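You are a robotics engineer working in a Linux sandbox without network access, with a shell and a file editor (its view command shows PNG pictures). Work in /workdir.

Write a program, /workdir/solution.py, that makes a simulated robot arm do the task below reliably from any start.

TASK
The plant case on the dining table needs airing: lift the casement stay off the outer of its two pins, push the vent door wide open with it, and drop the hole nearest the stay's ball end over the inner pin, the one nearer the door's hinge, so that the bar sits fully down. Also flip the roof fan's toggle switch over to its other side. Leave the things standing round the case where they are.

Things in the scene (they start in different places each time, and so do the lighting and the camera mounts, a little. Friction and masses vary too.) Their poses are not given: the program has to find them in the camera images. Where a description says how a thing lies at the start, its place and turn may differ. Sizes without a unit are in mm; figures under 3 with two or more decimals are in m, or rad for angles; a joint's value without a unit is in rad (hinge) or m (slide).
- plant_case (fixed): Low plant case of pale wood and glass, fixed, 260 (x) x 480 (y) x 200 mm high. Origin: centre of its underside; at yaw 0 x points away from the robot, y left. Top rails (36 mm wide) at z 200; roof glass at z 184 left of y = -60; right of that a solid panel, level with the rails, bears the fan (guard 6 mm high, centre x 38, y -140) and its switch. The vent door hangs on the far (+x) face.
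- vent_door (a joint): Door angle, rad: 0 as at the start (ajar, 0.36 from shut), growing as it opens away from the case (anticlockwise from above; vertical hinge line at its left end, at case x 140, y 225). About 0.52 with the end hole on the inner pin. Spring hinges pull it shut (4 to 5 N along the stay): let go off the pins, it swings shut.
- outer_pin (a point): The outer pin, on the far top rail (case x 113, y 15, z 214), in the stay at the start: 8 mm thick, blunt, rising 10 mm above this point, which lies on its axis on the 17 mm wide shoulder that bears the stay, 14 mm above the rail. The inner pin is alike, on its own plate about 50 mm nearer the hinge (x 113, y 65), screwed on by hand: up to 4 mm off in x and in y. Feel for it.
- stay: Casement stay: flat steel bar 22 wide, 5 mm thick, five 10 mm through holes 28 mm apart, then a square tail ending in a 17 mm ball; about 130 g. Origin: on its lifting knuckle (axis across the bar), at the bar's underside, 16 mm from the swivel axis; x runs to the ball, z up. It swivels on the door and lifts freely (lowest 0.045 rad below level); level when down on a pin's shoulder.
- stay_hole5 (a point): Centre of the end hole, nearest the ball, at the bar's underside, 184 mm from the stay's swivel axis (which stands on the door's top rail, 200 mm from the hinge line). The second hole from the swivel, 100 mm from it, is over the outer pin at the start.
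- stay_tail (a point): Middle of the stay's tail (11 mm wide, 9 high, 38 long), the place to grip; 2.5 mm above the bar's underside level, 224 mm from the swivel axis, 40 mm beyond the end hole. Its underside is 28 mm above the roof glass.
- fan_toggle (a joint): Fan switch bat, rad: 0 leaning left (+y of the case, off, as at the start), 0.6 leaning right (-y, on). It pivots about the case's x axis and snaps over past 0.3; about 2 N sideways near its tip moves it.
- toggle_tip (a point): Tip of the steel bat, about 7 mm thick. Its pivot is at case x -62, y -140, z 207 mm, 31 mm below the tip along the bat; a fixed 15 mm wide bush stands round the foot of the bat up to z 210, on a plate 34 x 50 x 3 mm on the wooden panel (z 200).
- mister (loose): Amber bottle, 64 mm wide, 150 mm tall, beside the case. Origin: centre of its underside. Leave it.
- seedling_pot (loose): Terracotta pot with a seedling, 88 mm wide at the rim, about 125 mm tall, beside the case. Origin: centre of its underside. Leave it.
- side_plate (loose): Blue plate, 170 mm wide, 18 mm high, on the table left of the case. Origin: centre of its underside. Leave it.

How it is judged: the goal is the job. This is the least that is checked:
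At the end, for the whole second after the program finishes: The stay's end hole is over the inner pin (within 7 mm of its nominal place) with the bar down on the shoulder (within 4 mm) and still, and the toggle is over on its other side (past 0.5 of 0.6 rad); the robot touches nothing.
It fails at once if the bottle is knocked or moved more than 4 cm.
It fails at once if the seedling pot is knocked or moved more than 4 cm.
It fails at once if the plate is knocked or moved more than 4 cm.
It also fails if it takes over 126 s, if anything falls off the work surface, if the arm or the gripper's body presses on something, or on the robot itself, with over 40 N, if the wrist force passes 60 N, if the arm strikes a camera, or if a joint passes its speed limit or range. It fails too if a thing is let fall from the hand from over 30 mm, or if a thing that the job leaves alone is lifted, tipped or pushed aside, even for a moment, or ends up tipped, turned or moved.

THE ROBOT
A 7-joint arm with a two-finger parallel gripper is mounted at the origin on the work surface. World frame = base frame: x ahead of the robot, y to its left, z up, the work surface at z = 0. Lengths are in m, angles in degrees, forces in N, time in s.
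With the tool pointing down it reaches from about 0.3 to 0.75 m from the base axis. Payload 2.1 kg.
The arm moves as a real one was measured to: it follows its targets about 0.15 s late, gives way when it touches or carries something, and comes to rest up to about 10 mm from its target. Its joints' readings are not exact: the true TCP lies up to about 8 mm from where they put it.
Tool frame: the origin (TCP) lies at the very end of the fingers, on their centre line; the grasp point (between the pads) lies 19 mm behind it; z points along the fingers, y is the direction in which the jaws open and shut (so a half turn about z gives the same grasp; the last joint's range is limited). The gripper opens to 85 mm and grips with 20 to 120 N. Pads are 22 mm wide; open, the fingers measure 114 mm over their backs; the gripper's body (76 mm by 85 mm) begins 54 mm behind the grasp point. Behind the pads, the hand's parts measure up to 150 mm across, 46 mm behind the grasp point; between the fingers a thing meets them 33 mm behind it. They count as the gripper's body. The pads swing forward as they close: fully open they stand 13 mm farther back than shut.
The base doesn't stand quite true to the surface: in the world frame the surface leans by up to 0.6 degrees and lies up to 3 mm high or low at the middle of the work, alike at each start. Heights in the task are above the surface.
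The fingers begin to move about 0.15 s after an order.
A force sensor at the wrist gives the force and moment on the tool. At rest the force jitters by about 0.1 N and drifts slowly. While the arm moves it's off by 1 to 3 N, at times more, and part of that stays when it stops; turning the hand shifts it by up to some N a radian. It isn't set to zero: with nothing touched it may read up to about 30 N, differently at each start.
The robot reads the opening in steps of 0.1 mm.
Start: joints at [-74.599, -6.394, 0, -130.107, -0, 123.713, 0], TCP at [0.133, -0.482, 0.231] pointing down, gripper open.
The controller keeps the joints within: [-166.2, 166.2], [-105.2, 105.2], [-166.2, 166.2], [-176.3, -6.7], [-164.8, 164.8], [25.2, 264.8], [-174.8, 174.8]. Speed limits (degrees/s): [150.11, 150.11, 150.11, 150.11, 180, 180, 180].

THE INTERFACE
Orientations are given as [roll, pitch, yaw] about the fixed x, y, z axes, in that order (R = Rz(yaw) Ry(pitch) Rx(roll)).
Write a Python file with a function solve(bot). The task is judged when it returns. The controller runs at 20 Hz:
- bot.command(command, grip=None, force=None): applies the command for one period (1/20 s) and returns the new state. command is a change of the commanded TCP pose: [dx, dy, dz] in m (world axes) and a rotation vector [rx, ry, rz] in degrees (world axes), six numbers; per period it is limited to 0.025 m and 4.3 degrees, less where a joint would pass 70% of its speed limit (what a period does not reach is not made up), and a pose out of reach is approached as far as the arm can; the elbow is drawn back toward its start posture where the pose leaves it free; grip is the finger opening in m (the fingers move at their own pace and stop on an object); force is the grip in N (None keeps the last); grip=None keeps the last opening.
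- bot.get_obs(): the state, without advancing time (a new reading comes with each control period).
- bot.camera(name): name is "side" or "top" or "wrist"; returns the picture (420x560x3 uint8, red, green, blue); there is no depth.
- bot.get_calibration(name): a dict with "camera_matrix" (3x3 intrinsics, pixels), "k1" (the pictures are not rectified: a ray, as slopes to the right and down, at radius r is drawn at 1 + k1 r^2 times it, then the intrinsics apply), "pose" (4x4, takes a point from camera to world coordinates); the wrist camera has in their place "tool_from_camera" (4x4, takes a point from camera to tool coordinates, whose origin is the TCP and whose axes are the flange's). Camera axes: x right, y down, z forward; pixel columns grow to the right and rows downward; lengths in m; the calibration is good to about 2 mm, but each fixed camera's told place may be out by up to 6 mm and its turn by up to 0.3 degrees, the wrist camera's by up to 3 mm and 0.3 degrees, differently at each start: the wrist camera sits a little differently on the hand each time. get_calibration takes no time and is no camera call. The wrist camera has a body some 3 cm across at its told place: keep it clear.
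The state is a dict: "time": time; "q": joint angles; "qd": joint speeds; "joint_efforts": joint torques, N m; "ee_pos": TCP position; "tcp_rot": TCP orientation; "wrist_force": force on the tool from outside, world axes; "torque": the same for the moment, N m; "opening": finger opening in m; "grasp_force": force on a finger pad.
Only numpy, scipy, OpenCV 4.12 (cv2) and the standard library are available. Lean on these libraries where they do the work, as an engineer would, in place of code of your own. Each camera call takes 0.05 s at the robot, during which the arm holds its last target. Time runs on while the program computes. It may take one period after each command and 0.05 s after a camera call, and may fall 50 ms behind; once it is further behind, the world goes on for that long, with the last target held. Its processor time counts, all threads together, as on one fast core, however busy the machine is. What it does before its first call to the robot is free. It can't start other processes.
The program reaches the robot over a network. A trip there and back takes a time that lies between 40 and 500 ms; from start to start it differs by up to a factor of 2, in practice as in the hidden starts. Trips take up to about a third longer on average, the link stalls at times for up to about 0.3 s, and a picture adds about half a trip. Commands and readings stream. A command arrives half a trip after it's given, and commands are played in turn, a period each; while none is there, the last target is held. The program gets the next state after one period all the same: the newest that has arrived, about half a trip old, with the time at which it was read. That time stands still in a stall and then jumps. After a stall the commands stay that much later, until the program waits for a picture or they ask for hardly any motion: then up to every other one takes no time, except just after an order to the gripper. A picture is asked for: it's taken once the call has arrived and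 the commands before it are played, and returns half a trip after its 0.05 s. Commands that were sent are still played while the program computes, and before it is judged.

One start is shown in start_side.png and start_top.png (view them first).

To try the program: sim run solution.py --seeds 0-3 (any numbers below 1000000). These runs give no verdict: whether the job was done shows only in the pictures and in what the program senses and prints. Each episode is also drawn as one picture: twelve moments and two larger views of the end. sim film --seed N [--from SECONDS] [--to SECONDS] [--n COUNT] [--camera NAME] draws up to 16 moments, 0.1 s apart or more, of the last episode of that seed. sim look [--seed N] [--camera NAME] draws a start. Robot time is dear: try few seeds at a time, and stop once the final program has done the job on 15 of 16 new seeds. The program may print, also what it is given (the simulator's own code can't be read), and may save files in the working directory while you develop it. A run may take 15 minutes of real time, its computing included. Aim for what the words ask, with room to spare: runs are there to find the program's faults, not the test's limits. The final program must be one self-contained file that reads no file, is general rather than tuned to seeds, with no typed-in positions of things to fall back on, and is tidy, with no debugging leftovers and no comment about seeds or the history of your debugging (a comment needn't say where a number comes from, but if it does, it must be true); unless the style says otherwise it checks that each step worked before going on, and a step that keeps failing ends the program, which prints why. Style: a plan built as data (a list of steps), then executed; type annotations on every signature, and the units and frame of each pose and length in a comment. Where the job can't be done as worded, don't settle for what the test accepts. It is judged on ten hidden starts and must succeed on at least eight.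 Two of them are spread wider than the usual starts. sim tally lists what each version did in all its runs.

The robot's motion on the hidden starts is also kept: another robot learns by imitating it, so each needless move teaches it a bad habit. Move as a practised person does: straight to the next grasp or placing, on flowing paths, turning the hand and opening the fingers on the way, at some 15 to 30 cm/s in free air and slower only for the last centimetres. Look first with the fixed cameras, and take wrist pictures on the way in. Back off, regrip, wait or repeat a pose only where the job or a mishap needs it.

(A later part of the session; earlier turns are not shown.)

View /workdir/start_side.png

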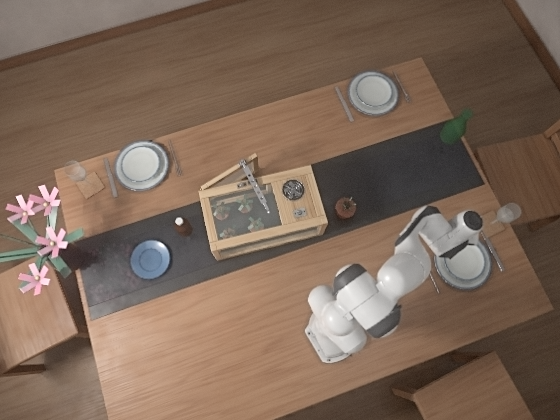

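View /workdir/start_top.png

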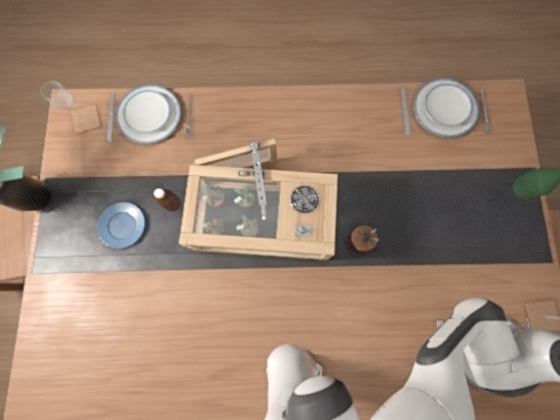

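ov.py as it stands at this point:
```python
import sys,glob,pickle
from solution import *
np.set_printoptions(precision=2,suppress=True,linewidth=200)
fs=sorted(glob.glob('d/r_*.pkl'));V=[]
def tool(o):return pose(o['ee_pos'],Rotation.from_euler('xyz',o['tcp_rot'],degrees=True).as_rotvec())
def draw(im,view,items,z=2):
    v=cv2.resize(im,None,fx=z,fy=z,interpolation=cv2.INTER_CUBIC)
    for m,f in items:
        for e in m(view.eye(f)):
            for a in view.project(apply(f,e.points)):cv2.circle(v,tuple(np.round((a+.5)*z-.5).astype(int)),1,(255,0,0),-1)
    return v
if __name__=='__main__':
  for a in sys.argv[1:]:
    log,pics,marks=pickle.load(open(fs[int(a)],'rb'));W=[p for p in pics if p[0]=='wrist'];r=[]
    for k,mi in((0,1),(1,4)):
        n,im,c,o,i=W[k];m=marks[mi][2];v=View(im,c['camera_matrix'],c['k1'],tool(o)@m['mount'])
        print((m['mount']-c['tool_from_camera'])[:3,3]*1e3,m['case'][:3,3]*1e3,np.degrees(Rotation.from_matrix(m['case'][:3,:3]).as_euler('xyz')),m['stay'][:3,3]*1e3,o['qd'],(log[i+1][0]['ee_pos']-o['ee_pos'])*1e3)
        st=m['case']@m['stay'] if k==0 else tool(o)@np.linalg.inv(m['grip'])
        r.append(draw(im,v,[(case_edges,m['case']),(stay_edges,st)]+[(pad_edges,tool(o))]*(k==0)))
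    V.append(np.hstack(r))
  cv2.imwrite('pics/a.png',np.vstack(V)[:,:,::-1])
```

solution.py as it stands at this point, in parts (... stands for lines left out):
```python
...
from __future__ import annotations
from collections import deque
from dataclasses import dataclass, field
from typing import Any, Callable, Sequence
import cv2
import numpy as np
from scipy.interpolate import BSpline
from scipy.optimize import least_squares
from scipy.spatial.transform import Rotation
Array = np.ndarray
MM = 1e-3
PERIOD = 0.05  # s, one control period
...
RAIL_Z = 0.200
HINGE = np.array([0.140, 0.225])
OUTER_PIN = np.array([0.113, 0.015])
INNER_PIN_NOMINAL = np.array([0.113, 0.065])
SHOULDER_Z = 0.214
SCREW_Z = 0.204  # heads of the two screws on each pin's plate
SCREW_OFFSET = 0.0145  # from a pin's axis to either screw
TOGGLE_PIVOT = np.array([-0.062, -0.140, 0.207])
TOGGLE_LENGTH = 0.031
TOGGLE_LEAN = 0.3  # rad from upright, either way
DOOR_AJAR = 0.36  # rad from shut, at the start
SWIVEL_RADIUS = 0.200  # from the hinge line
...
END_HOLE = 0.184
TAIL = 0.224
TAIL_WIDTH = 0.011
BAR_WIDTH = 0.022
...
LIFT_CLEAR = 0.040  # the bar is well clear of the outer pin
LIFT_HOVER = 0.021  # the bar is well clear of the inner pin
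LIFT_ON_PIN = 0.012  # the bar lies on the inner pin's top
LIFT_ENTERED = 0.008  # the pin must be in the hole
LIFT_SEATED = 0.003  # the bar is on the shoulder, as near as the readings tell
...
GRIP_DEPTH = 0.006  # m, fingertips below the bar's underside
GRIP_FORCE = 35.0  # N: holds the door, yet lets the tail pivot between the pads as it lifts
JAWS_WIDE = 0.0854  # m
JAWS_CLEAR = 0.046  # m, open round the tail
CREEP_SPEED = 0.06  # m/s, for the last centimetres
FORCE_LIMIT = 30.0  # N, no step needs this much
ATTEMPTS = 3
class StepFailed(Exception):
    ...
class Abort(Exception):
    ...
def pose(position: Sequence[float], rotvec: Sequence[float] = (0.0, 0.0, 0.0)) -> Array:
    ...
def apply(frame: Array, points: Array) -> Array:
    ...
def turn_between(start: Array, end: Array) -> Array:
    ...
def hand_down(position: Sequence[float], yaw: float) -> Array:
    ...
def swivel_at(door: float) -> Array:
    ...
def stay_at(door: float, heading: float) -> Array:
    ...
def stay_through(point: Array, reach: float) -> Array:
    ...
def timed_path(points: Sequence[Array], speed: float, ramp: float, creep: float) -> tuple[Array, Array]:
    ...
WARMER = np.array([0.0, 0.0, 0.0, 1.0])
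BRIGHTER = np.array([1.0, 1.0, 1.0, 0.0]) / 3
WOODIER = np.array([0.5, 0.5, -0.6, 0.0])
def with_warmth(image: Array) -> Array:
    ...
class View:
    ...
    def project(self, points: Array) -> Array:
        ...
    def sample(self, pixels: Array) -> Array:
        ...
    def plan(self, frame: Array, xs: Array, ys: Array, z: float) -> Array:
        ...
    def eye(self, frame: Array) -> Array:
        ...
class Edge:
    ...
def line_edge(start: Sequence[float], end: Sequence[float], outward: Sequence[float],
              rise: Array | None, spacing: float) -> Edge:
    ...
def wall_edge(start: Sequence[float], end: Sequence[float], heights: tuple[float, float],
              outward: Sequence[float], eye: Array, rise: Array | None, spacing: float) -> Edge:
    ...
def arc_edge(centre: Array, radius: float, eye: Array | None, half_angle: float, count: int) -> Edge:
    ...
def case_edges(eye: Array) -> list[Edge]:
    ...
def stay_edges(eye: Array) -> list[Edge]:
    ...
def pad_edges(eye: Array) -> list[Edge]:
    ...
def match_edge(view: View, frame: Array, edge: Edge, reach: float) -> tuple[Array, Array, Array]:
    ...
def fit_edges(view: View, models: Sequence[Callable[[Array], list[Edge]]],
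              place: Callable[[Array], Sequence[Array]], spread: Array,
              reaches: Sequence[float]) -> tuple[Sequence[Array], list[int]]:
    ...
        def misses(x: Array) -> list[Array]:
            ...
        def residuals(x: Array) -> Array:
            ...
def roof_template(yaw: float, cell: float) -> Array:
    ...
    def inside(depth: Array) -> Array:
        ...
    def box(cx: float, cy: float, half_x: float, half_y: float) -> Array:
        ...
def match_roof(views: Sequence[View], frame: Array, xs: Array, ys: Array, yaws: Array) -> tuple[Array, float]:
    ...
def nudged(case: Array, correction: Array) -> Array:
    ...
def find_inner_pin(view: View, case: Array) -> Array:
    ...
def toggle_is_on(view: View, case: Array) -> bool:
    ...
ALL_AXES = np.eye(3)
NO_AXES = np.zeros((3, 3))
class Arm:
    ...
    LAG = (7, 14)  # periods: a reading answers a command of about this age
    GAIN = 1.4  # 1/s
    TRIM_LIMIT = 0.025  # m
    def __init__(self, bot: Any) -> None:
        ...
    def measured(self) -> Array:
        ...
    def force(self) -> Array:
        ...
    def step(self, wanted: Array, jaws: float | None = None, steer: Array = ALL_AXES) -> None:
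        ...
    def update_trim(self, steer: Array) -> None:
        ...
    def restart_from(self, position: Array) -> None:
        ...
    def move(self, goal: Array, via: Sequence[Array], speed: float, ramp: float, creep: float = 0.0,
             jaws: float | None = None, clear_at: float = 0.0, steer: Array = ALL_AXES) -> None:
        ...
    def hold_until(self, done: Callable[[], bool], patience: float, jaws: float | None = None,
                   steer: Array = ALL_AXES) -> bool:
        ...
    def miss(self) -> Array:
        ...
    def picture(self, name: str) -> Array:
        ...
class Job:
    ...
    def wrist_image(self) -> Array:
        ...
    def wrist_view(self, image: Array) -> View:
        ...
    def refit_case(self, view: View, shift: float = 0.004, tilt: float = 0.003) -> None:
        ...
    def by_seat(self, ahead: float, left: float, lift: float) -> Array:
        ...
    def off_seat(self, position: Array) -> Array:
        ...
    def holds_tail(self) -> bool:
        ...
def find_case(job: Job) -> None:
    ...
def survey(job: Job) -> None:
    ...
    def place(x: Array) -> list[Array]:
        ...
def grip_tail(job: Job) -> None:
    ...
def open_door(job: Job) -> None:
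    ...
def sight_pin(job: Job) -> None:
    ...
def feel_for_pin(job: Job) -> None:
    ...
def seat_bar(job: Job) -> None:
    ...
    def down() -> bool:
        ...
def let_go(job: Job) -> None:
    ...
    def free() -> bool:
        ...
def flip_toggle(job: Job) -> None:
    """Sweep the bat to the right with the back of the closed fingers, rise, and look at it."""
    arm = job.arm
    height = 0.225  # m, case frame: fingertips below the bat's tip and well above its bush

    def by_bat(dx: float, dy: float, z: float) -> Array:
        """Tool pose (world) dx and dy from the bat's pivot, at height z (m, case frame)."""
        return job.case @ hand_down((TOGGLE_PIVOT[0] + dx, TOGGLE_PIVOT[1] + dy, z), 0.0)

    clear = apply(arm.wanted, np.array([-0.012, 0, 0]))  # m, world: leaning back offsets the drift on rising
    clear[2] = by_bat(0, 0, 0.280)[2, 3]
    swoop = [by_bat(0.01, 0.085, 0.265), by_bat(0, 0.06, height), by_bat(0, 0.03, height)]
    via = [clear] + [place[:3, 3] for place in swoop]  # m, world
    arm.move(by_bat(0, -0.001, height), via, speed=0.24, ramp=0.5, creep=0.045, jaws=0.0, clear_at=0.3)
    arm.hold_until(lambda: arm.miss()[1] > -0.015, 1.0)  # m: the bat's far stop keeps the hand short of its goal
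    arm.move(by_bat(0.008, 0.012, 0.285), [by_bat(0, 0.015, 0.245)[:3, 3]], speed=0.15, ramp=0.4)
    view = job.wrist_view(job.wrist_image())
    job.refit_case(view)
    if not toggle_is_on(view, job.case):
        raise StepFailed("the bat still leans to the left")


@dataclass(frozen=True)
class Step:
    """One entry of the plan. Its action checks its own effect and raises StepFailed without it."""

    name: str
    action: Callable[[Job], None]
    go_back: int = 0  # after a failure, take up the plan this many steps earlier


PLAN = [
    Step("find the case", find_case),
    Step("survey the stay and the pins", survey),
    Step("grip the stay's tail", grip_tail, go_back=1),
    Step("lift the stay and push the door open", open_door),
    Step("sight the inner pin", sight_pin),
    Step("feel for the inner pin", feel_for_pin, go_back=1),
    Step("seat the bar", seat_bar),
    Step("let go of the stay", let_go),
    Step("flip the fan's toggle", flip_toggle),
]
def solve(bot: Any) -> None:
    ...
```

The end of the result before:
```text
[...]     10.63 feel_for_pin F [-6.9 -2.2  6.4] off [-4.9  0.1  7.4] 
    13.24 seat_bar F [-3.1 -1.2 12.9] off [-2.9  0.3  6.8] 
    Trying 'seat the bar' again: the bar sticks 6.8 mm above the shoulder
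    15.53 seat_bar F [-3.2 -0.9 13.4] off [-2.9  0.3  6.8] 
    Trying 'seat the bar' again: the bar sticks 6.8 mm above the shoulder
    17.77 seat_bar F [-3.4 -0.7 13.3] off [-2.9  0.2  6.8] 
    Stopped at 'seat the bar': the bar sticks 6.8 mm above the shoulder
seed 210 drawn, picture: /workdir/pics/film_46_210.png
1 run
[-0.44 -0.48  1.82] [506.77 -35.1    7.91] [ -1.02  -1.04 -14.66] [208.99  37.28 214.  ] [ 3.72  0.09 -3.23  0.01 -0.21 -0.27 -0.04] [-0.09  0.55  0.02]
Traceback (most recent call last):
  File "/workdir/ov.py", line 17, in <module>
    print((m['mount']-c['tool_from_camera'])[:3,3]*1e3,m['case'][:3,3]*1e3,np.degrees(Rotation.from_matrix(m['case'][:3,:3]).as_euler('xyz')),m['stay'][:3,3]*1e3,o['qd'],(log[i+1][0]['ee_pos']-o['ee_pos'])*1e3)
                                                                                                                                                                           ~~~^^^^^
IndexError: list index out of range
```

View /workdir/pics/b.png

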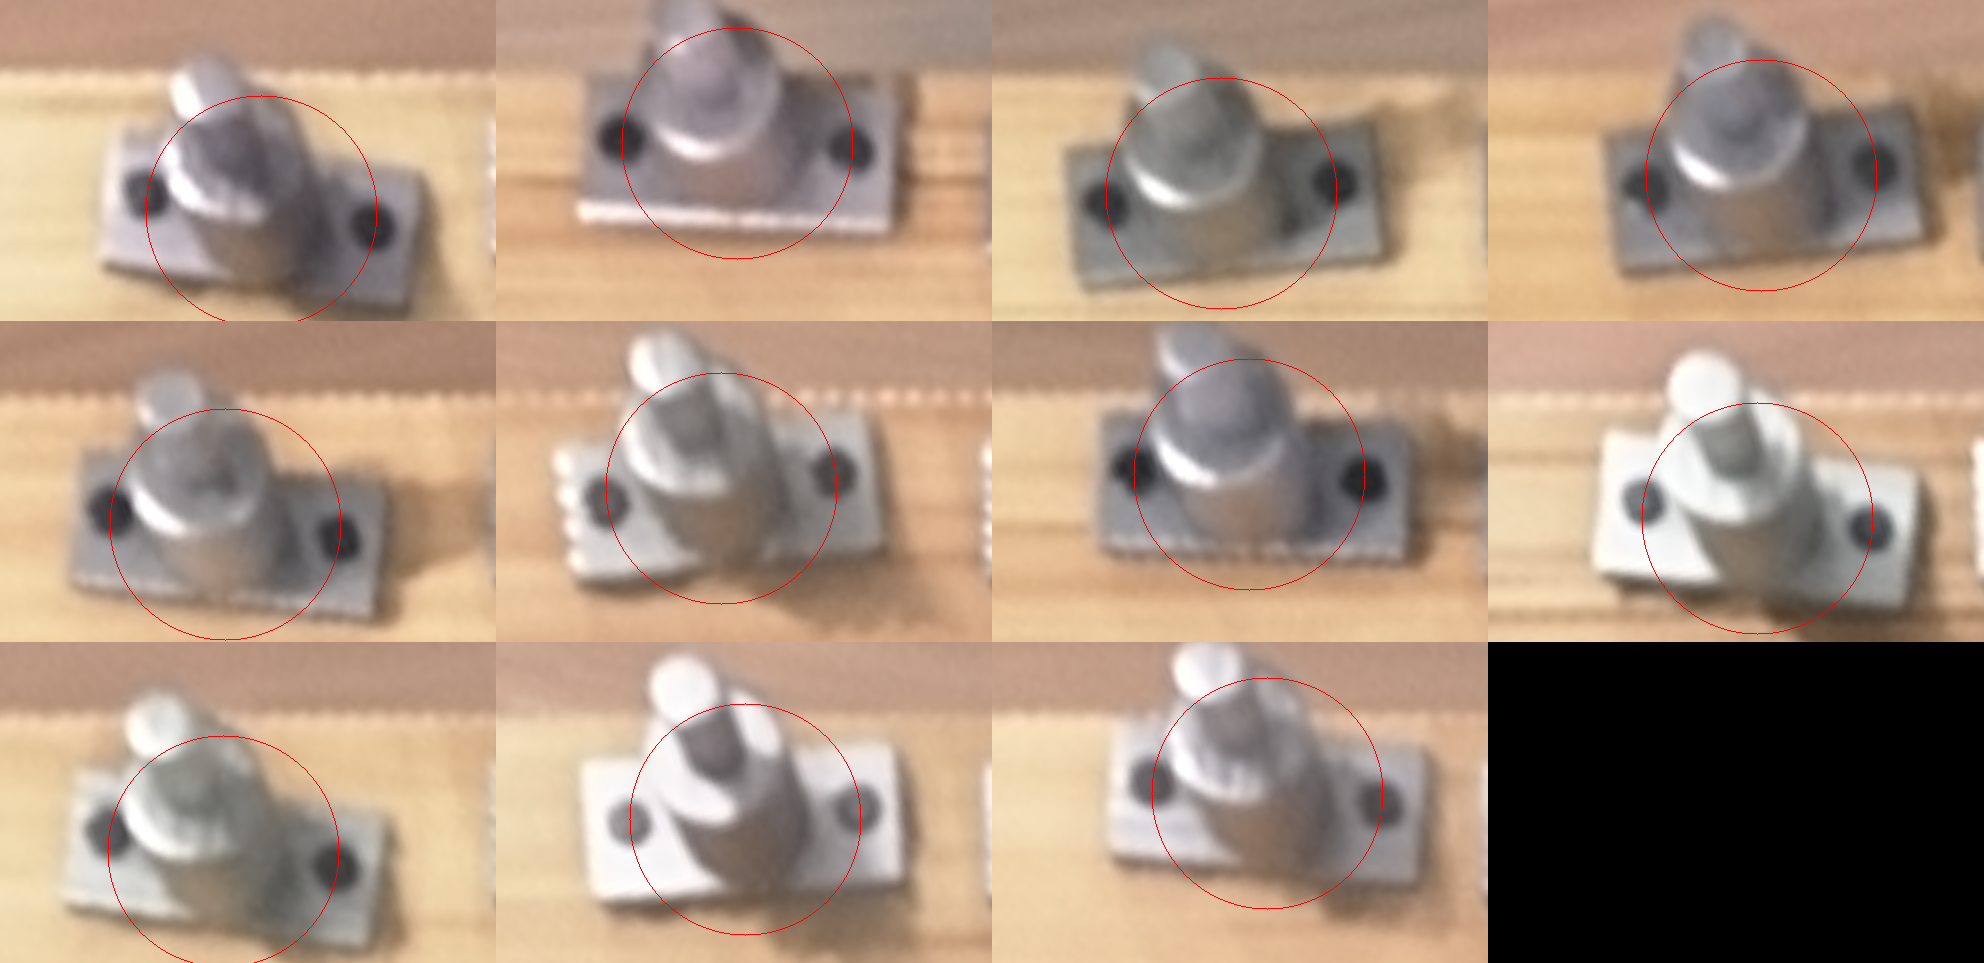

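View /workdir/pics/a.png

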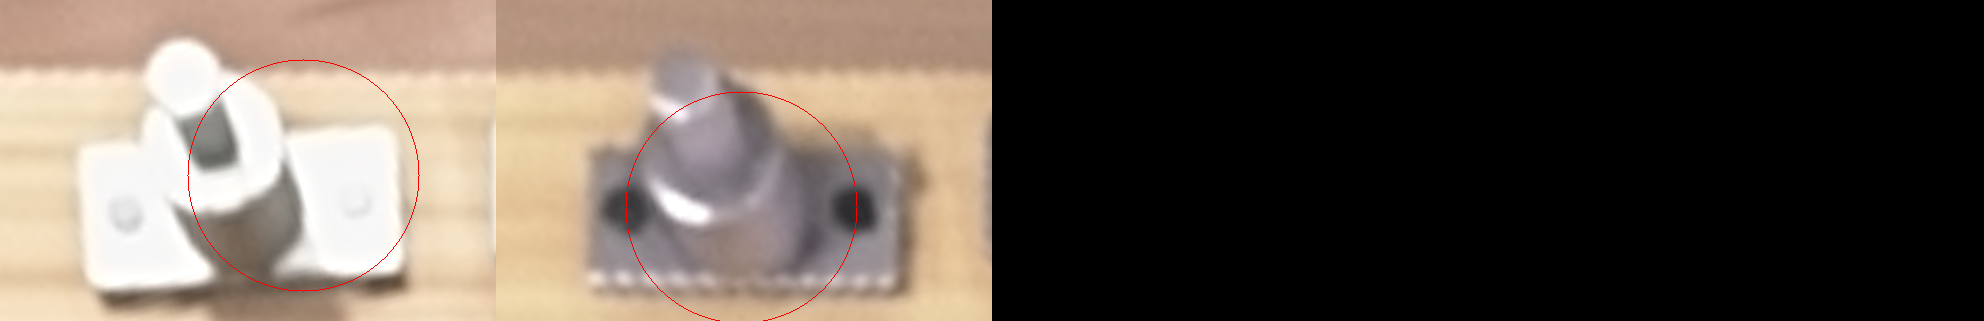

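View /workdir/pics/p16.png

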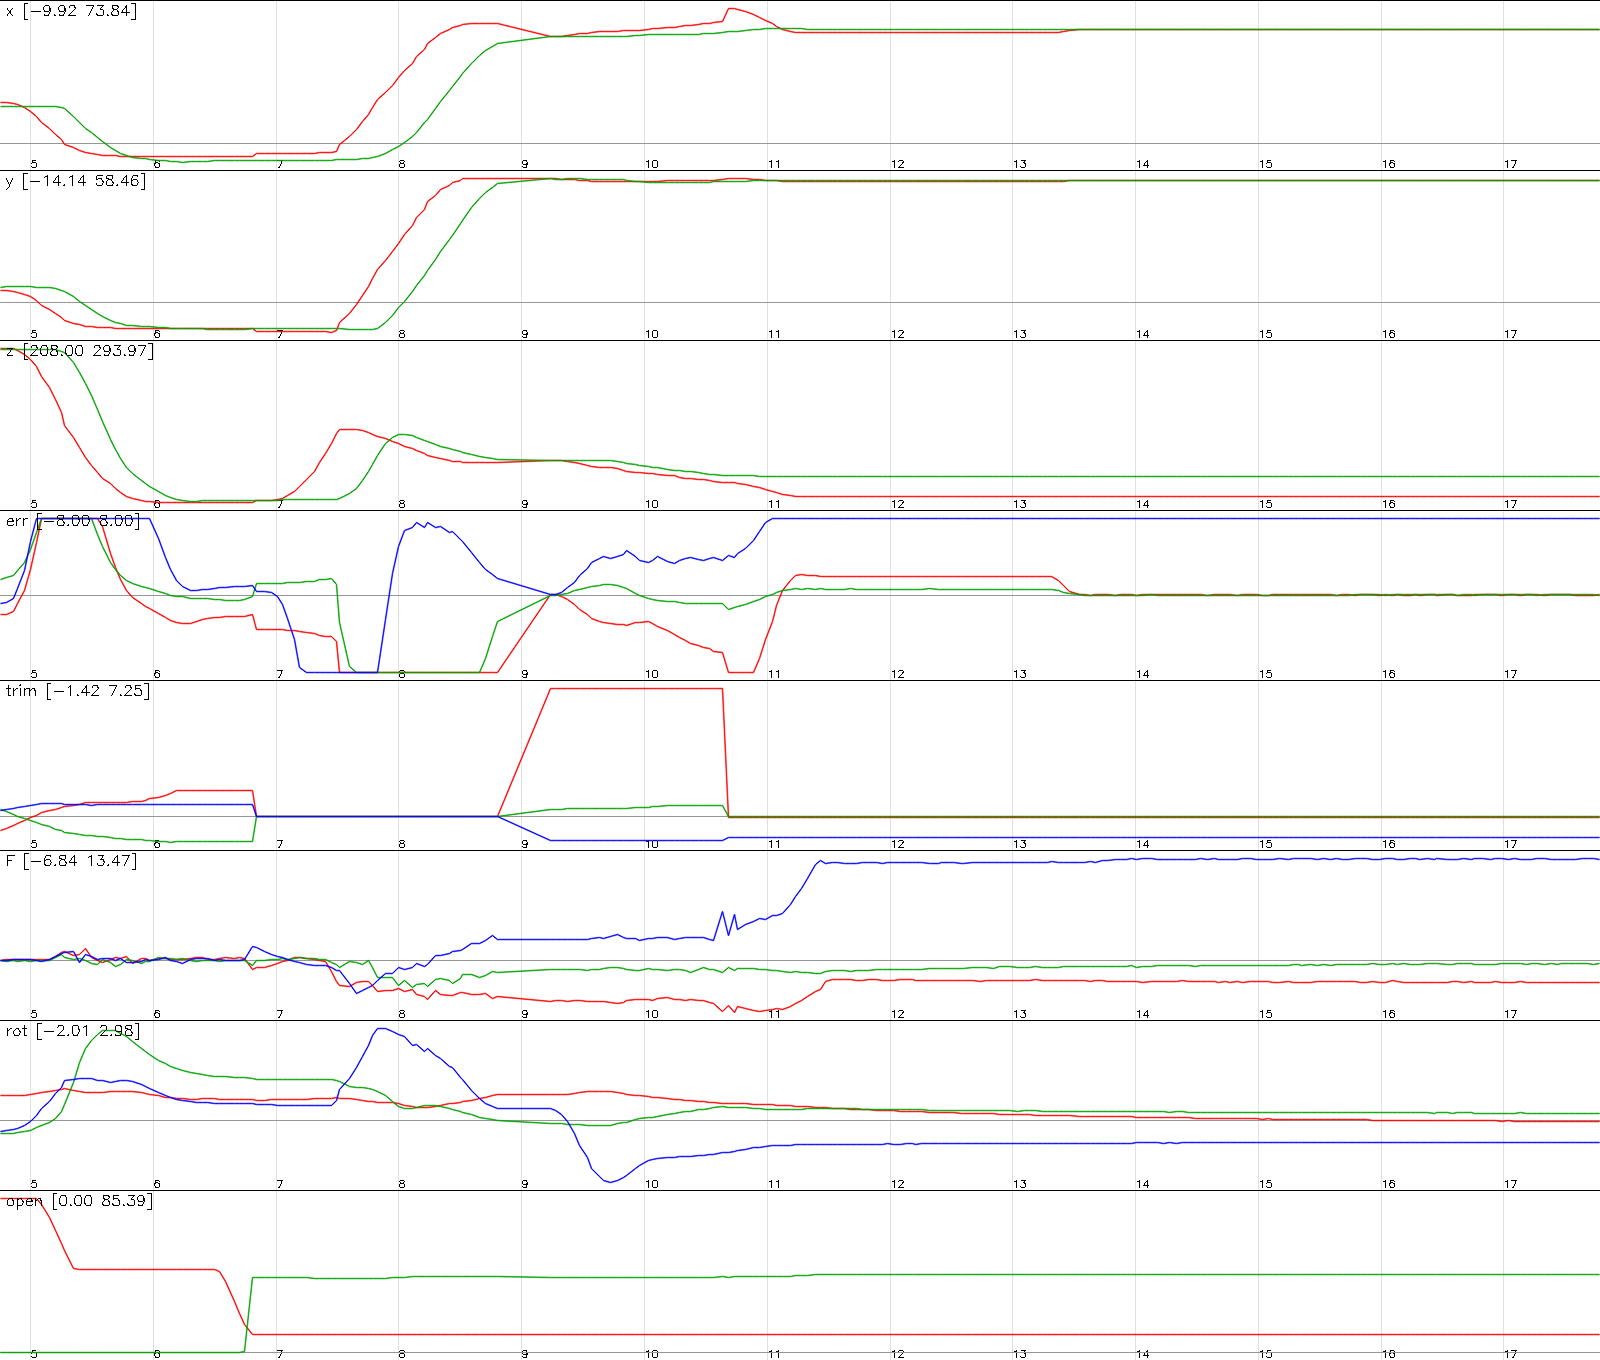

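```bash
cd /workdir; sed -i "s/,(log\[i+1\]\[0\]\['ee_pos'\]-o\['ee_pos'\])\*1e3)/)/" ov.py; python3 ov.py 15 16; cat > t8.py <<'E'
from ov import *
for a,f in enumerate(fs):
    if a<2:continue
    log,pics,marks=pickle.load(open(f,'rb'));M={m[0]:m for m in marks};c0=M["grip the stay's tail"][2]['case'];c1=M['sight the inner pin'][2]['case'];P=np.array([.113,.065,.214])
    d=np.linalg.inv(c0)@c1;print(a,(apply(d,P)-P)*1e3,np.degrees(Rotation.from_matrix(d[:3,:3]).as_rotvec()))
log,pics,marks=pickle.load(open(fs[16],'rb'));w=with_warmth(pics[3][1])
cv2.imwrite('pics/b.png',cv2.resize(np.clip(w[...,3]*1.5+60,0,255).astype(np.uint8),None,fx=2,fy=2))
E
python3 t8.py
```

View /workdir/pics/a.png

View /workdir/pics/b.png

```text
[-0.44 -0.48  1.82] [506.77 -35.1    7.91] [ -1.02  -1.04 -14.66] [208.99  37.28 214.  ] [ 3.72  0.09 -3.23  0.01 -0.21 -0.27 -0.04]
[-0.44 -0.48  1.82] [508.34 -31.59   6.69] [ -0.94  -1.07 -14.93] [208.99  37.28 214.  ] [ 1.21 -0.04 -1.31  0.06 -0.01 -0.04  0.05]
[-2.5   1.89  0.28] [507.24 123.31   5.68] [-0.58 -1.26  2.76] [209.4   37.43 214.  ] [ 6.4  -0.03 -5.91 -0.03 -0.4   0.04  0.03]
[-2.5   1.89  0.28] [502.78 121.    11.99] [-0.68 -1.2   2.83] [209.4   37.43 214.  ] [ 2.13 -0.04 -2.06 -0.07  0.01  0.06 -0.08]
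2 [ 0.14  3.32 -0.1 ] [0.21 0.06 0.1 ]
3 [-0.06  2.87  0.21] [-0.07 -0.15 -0.04]
4 [-0.13  2.72 -0.54] [ 0.1  -0.03 -0.06]
5 [ 0.9   2.92 -0.39] [ 0.11 -0.04 -0.05]
6 [ 0.67  1.53 -0.57] [ 0.2  -0.04 -0.02]
7 [ 0.88  2.61 -0.06] [ 0.07  0.07 -0.01]
8 [-0.73  2.58 -0.07] [ 0.   -0.08 -0.09]
9 [ 0.04  2.6  -0.6 ] [ 0.18  0.05 -0.01]
10 [-1.34  1.99  0.35] [0.03 0.03 0.02]
11 [ 0.24  3.06 -0.44] [ 0.11  0.06 -0.01]
12 [1.05 2.85 0.  ] [ 0.05 -0.05 -0.11]
13 [1.05 2.85 0.  ] [ 0.05 -0.05 -0.11]
14 [0.85 2.74 0.05] [0.03 0.05 0.01]
15 [ 0.81  3.   -1.02] [ 0.08 -0.03 -0.26]
16 [-4.29 -1.65  6.16] [-0.1   0.06  0.07]
```

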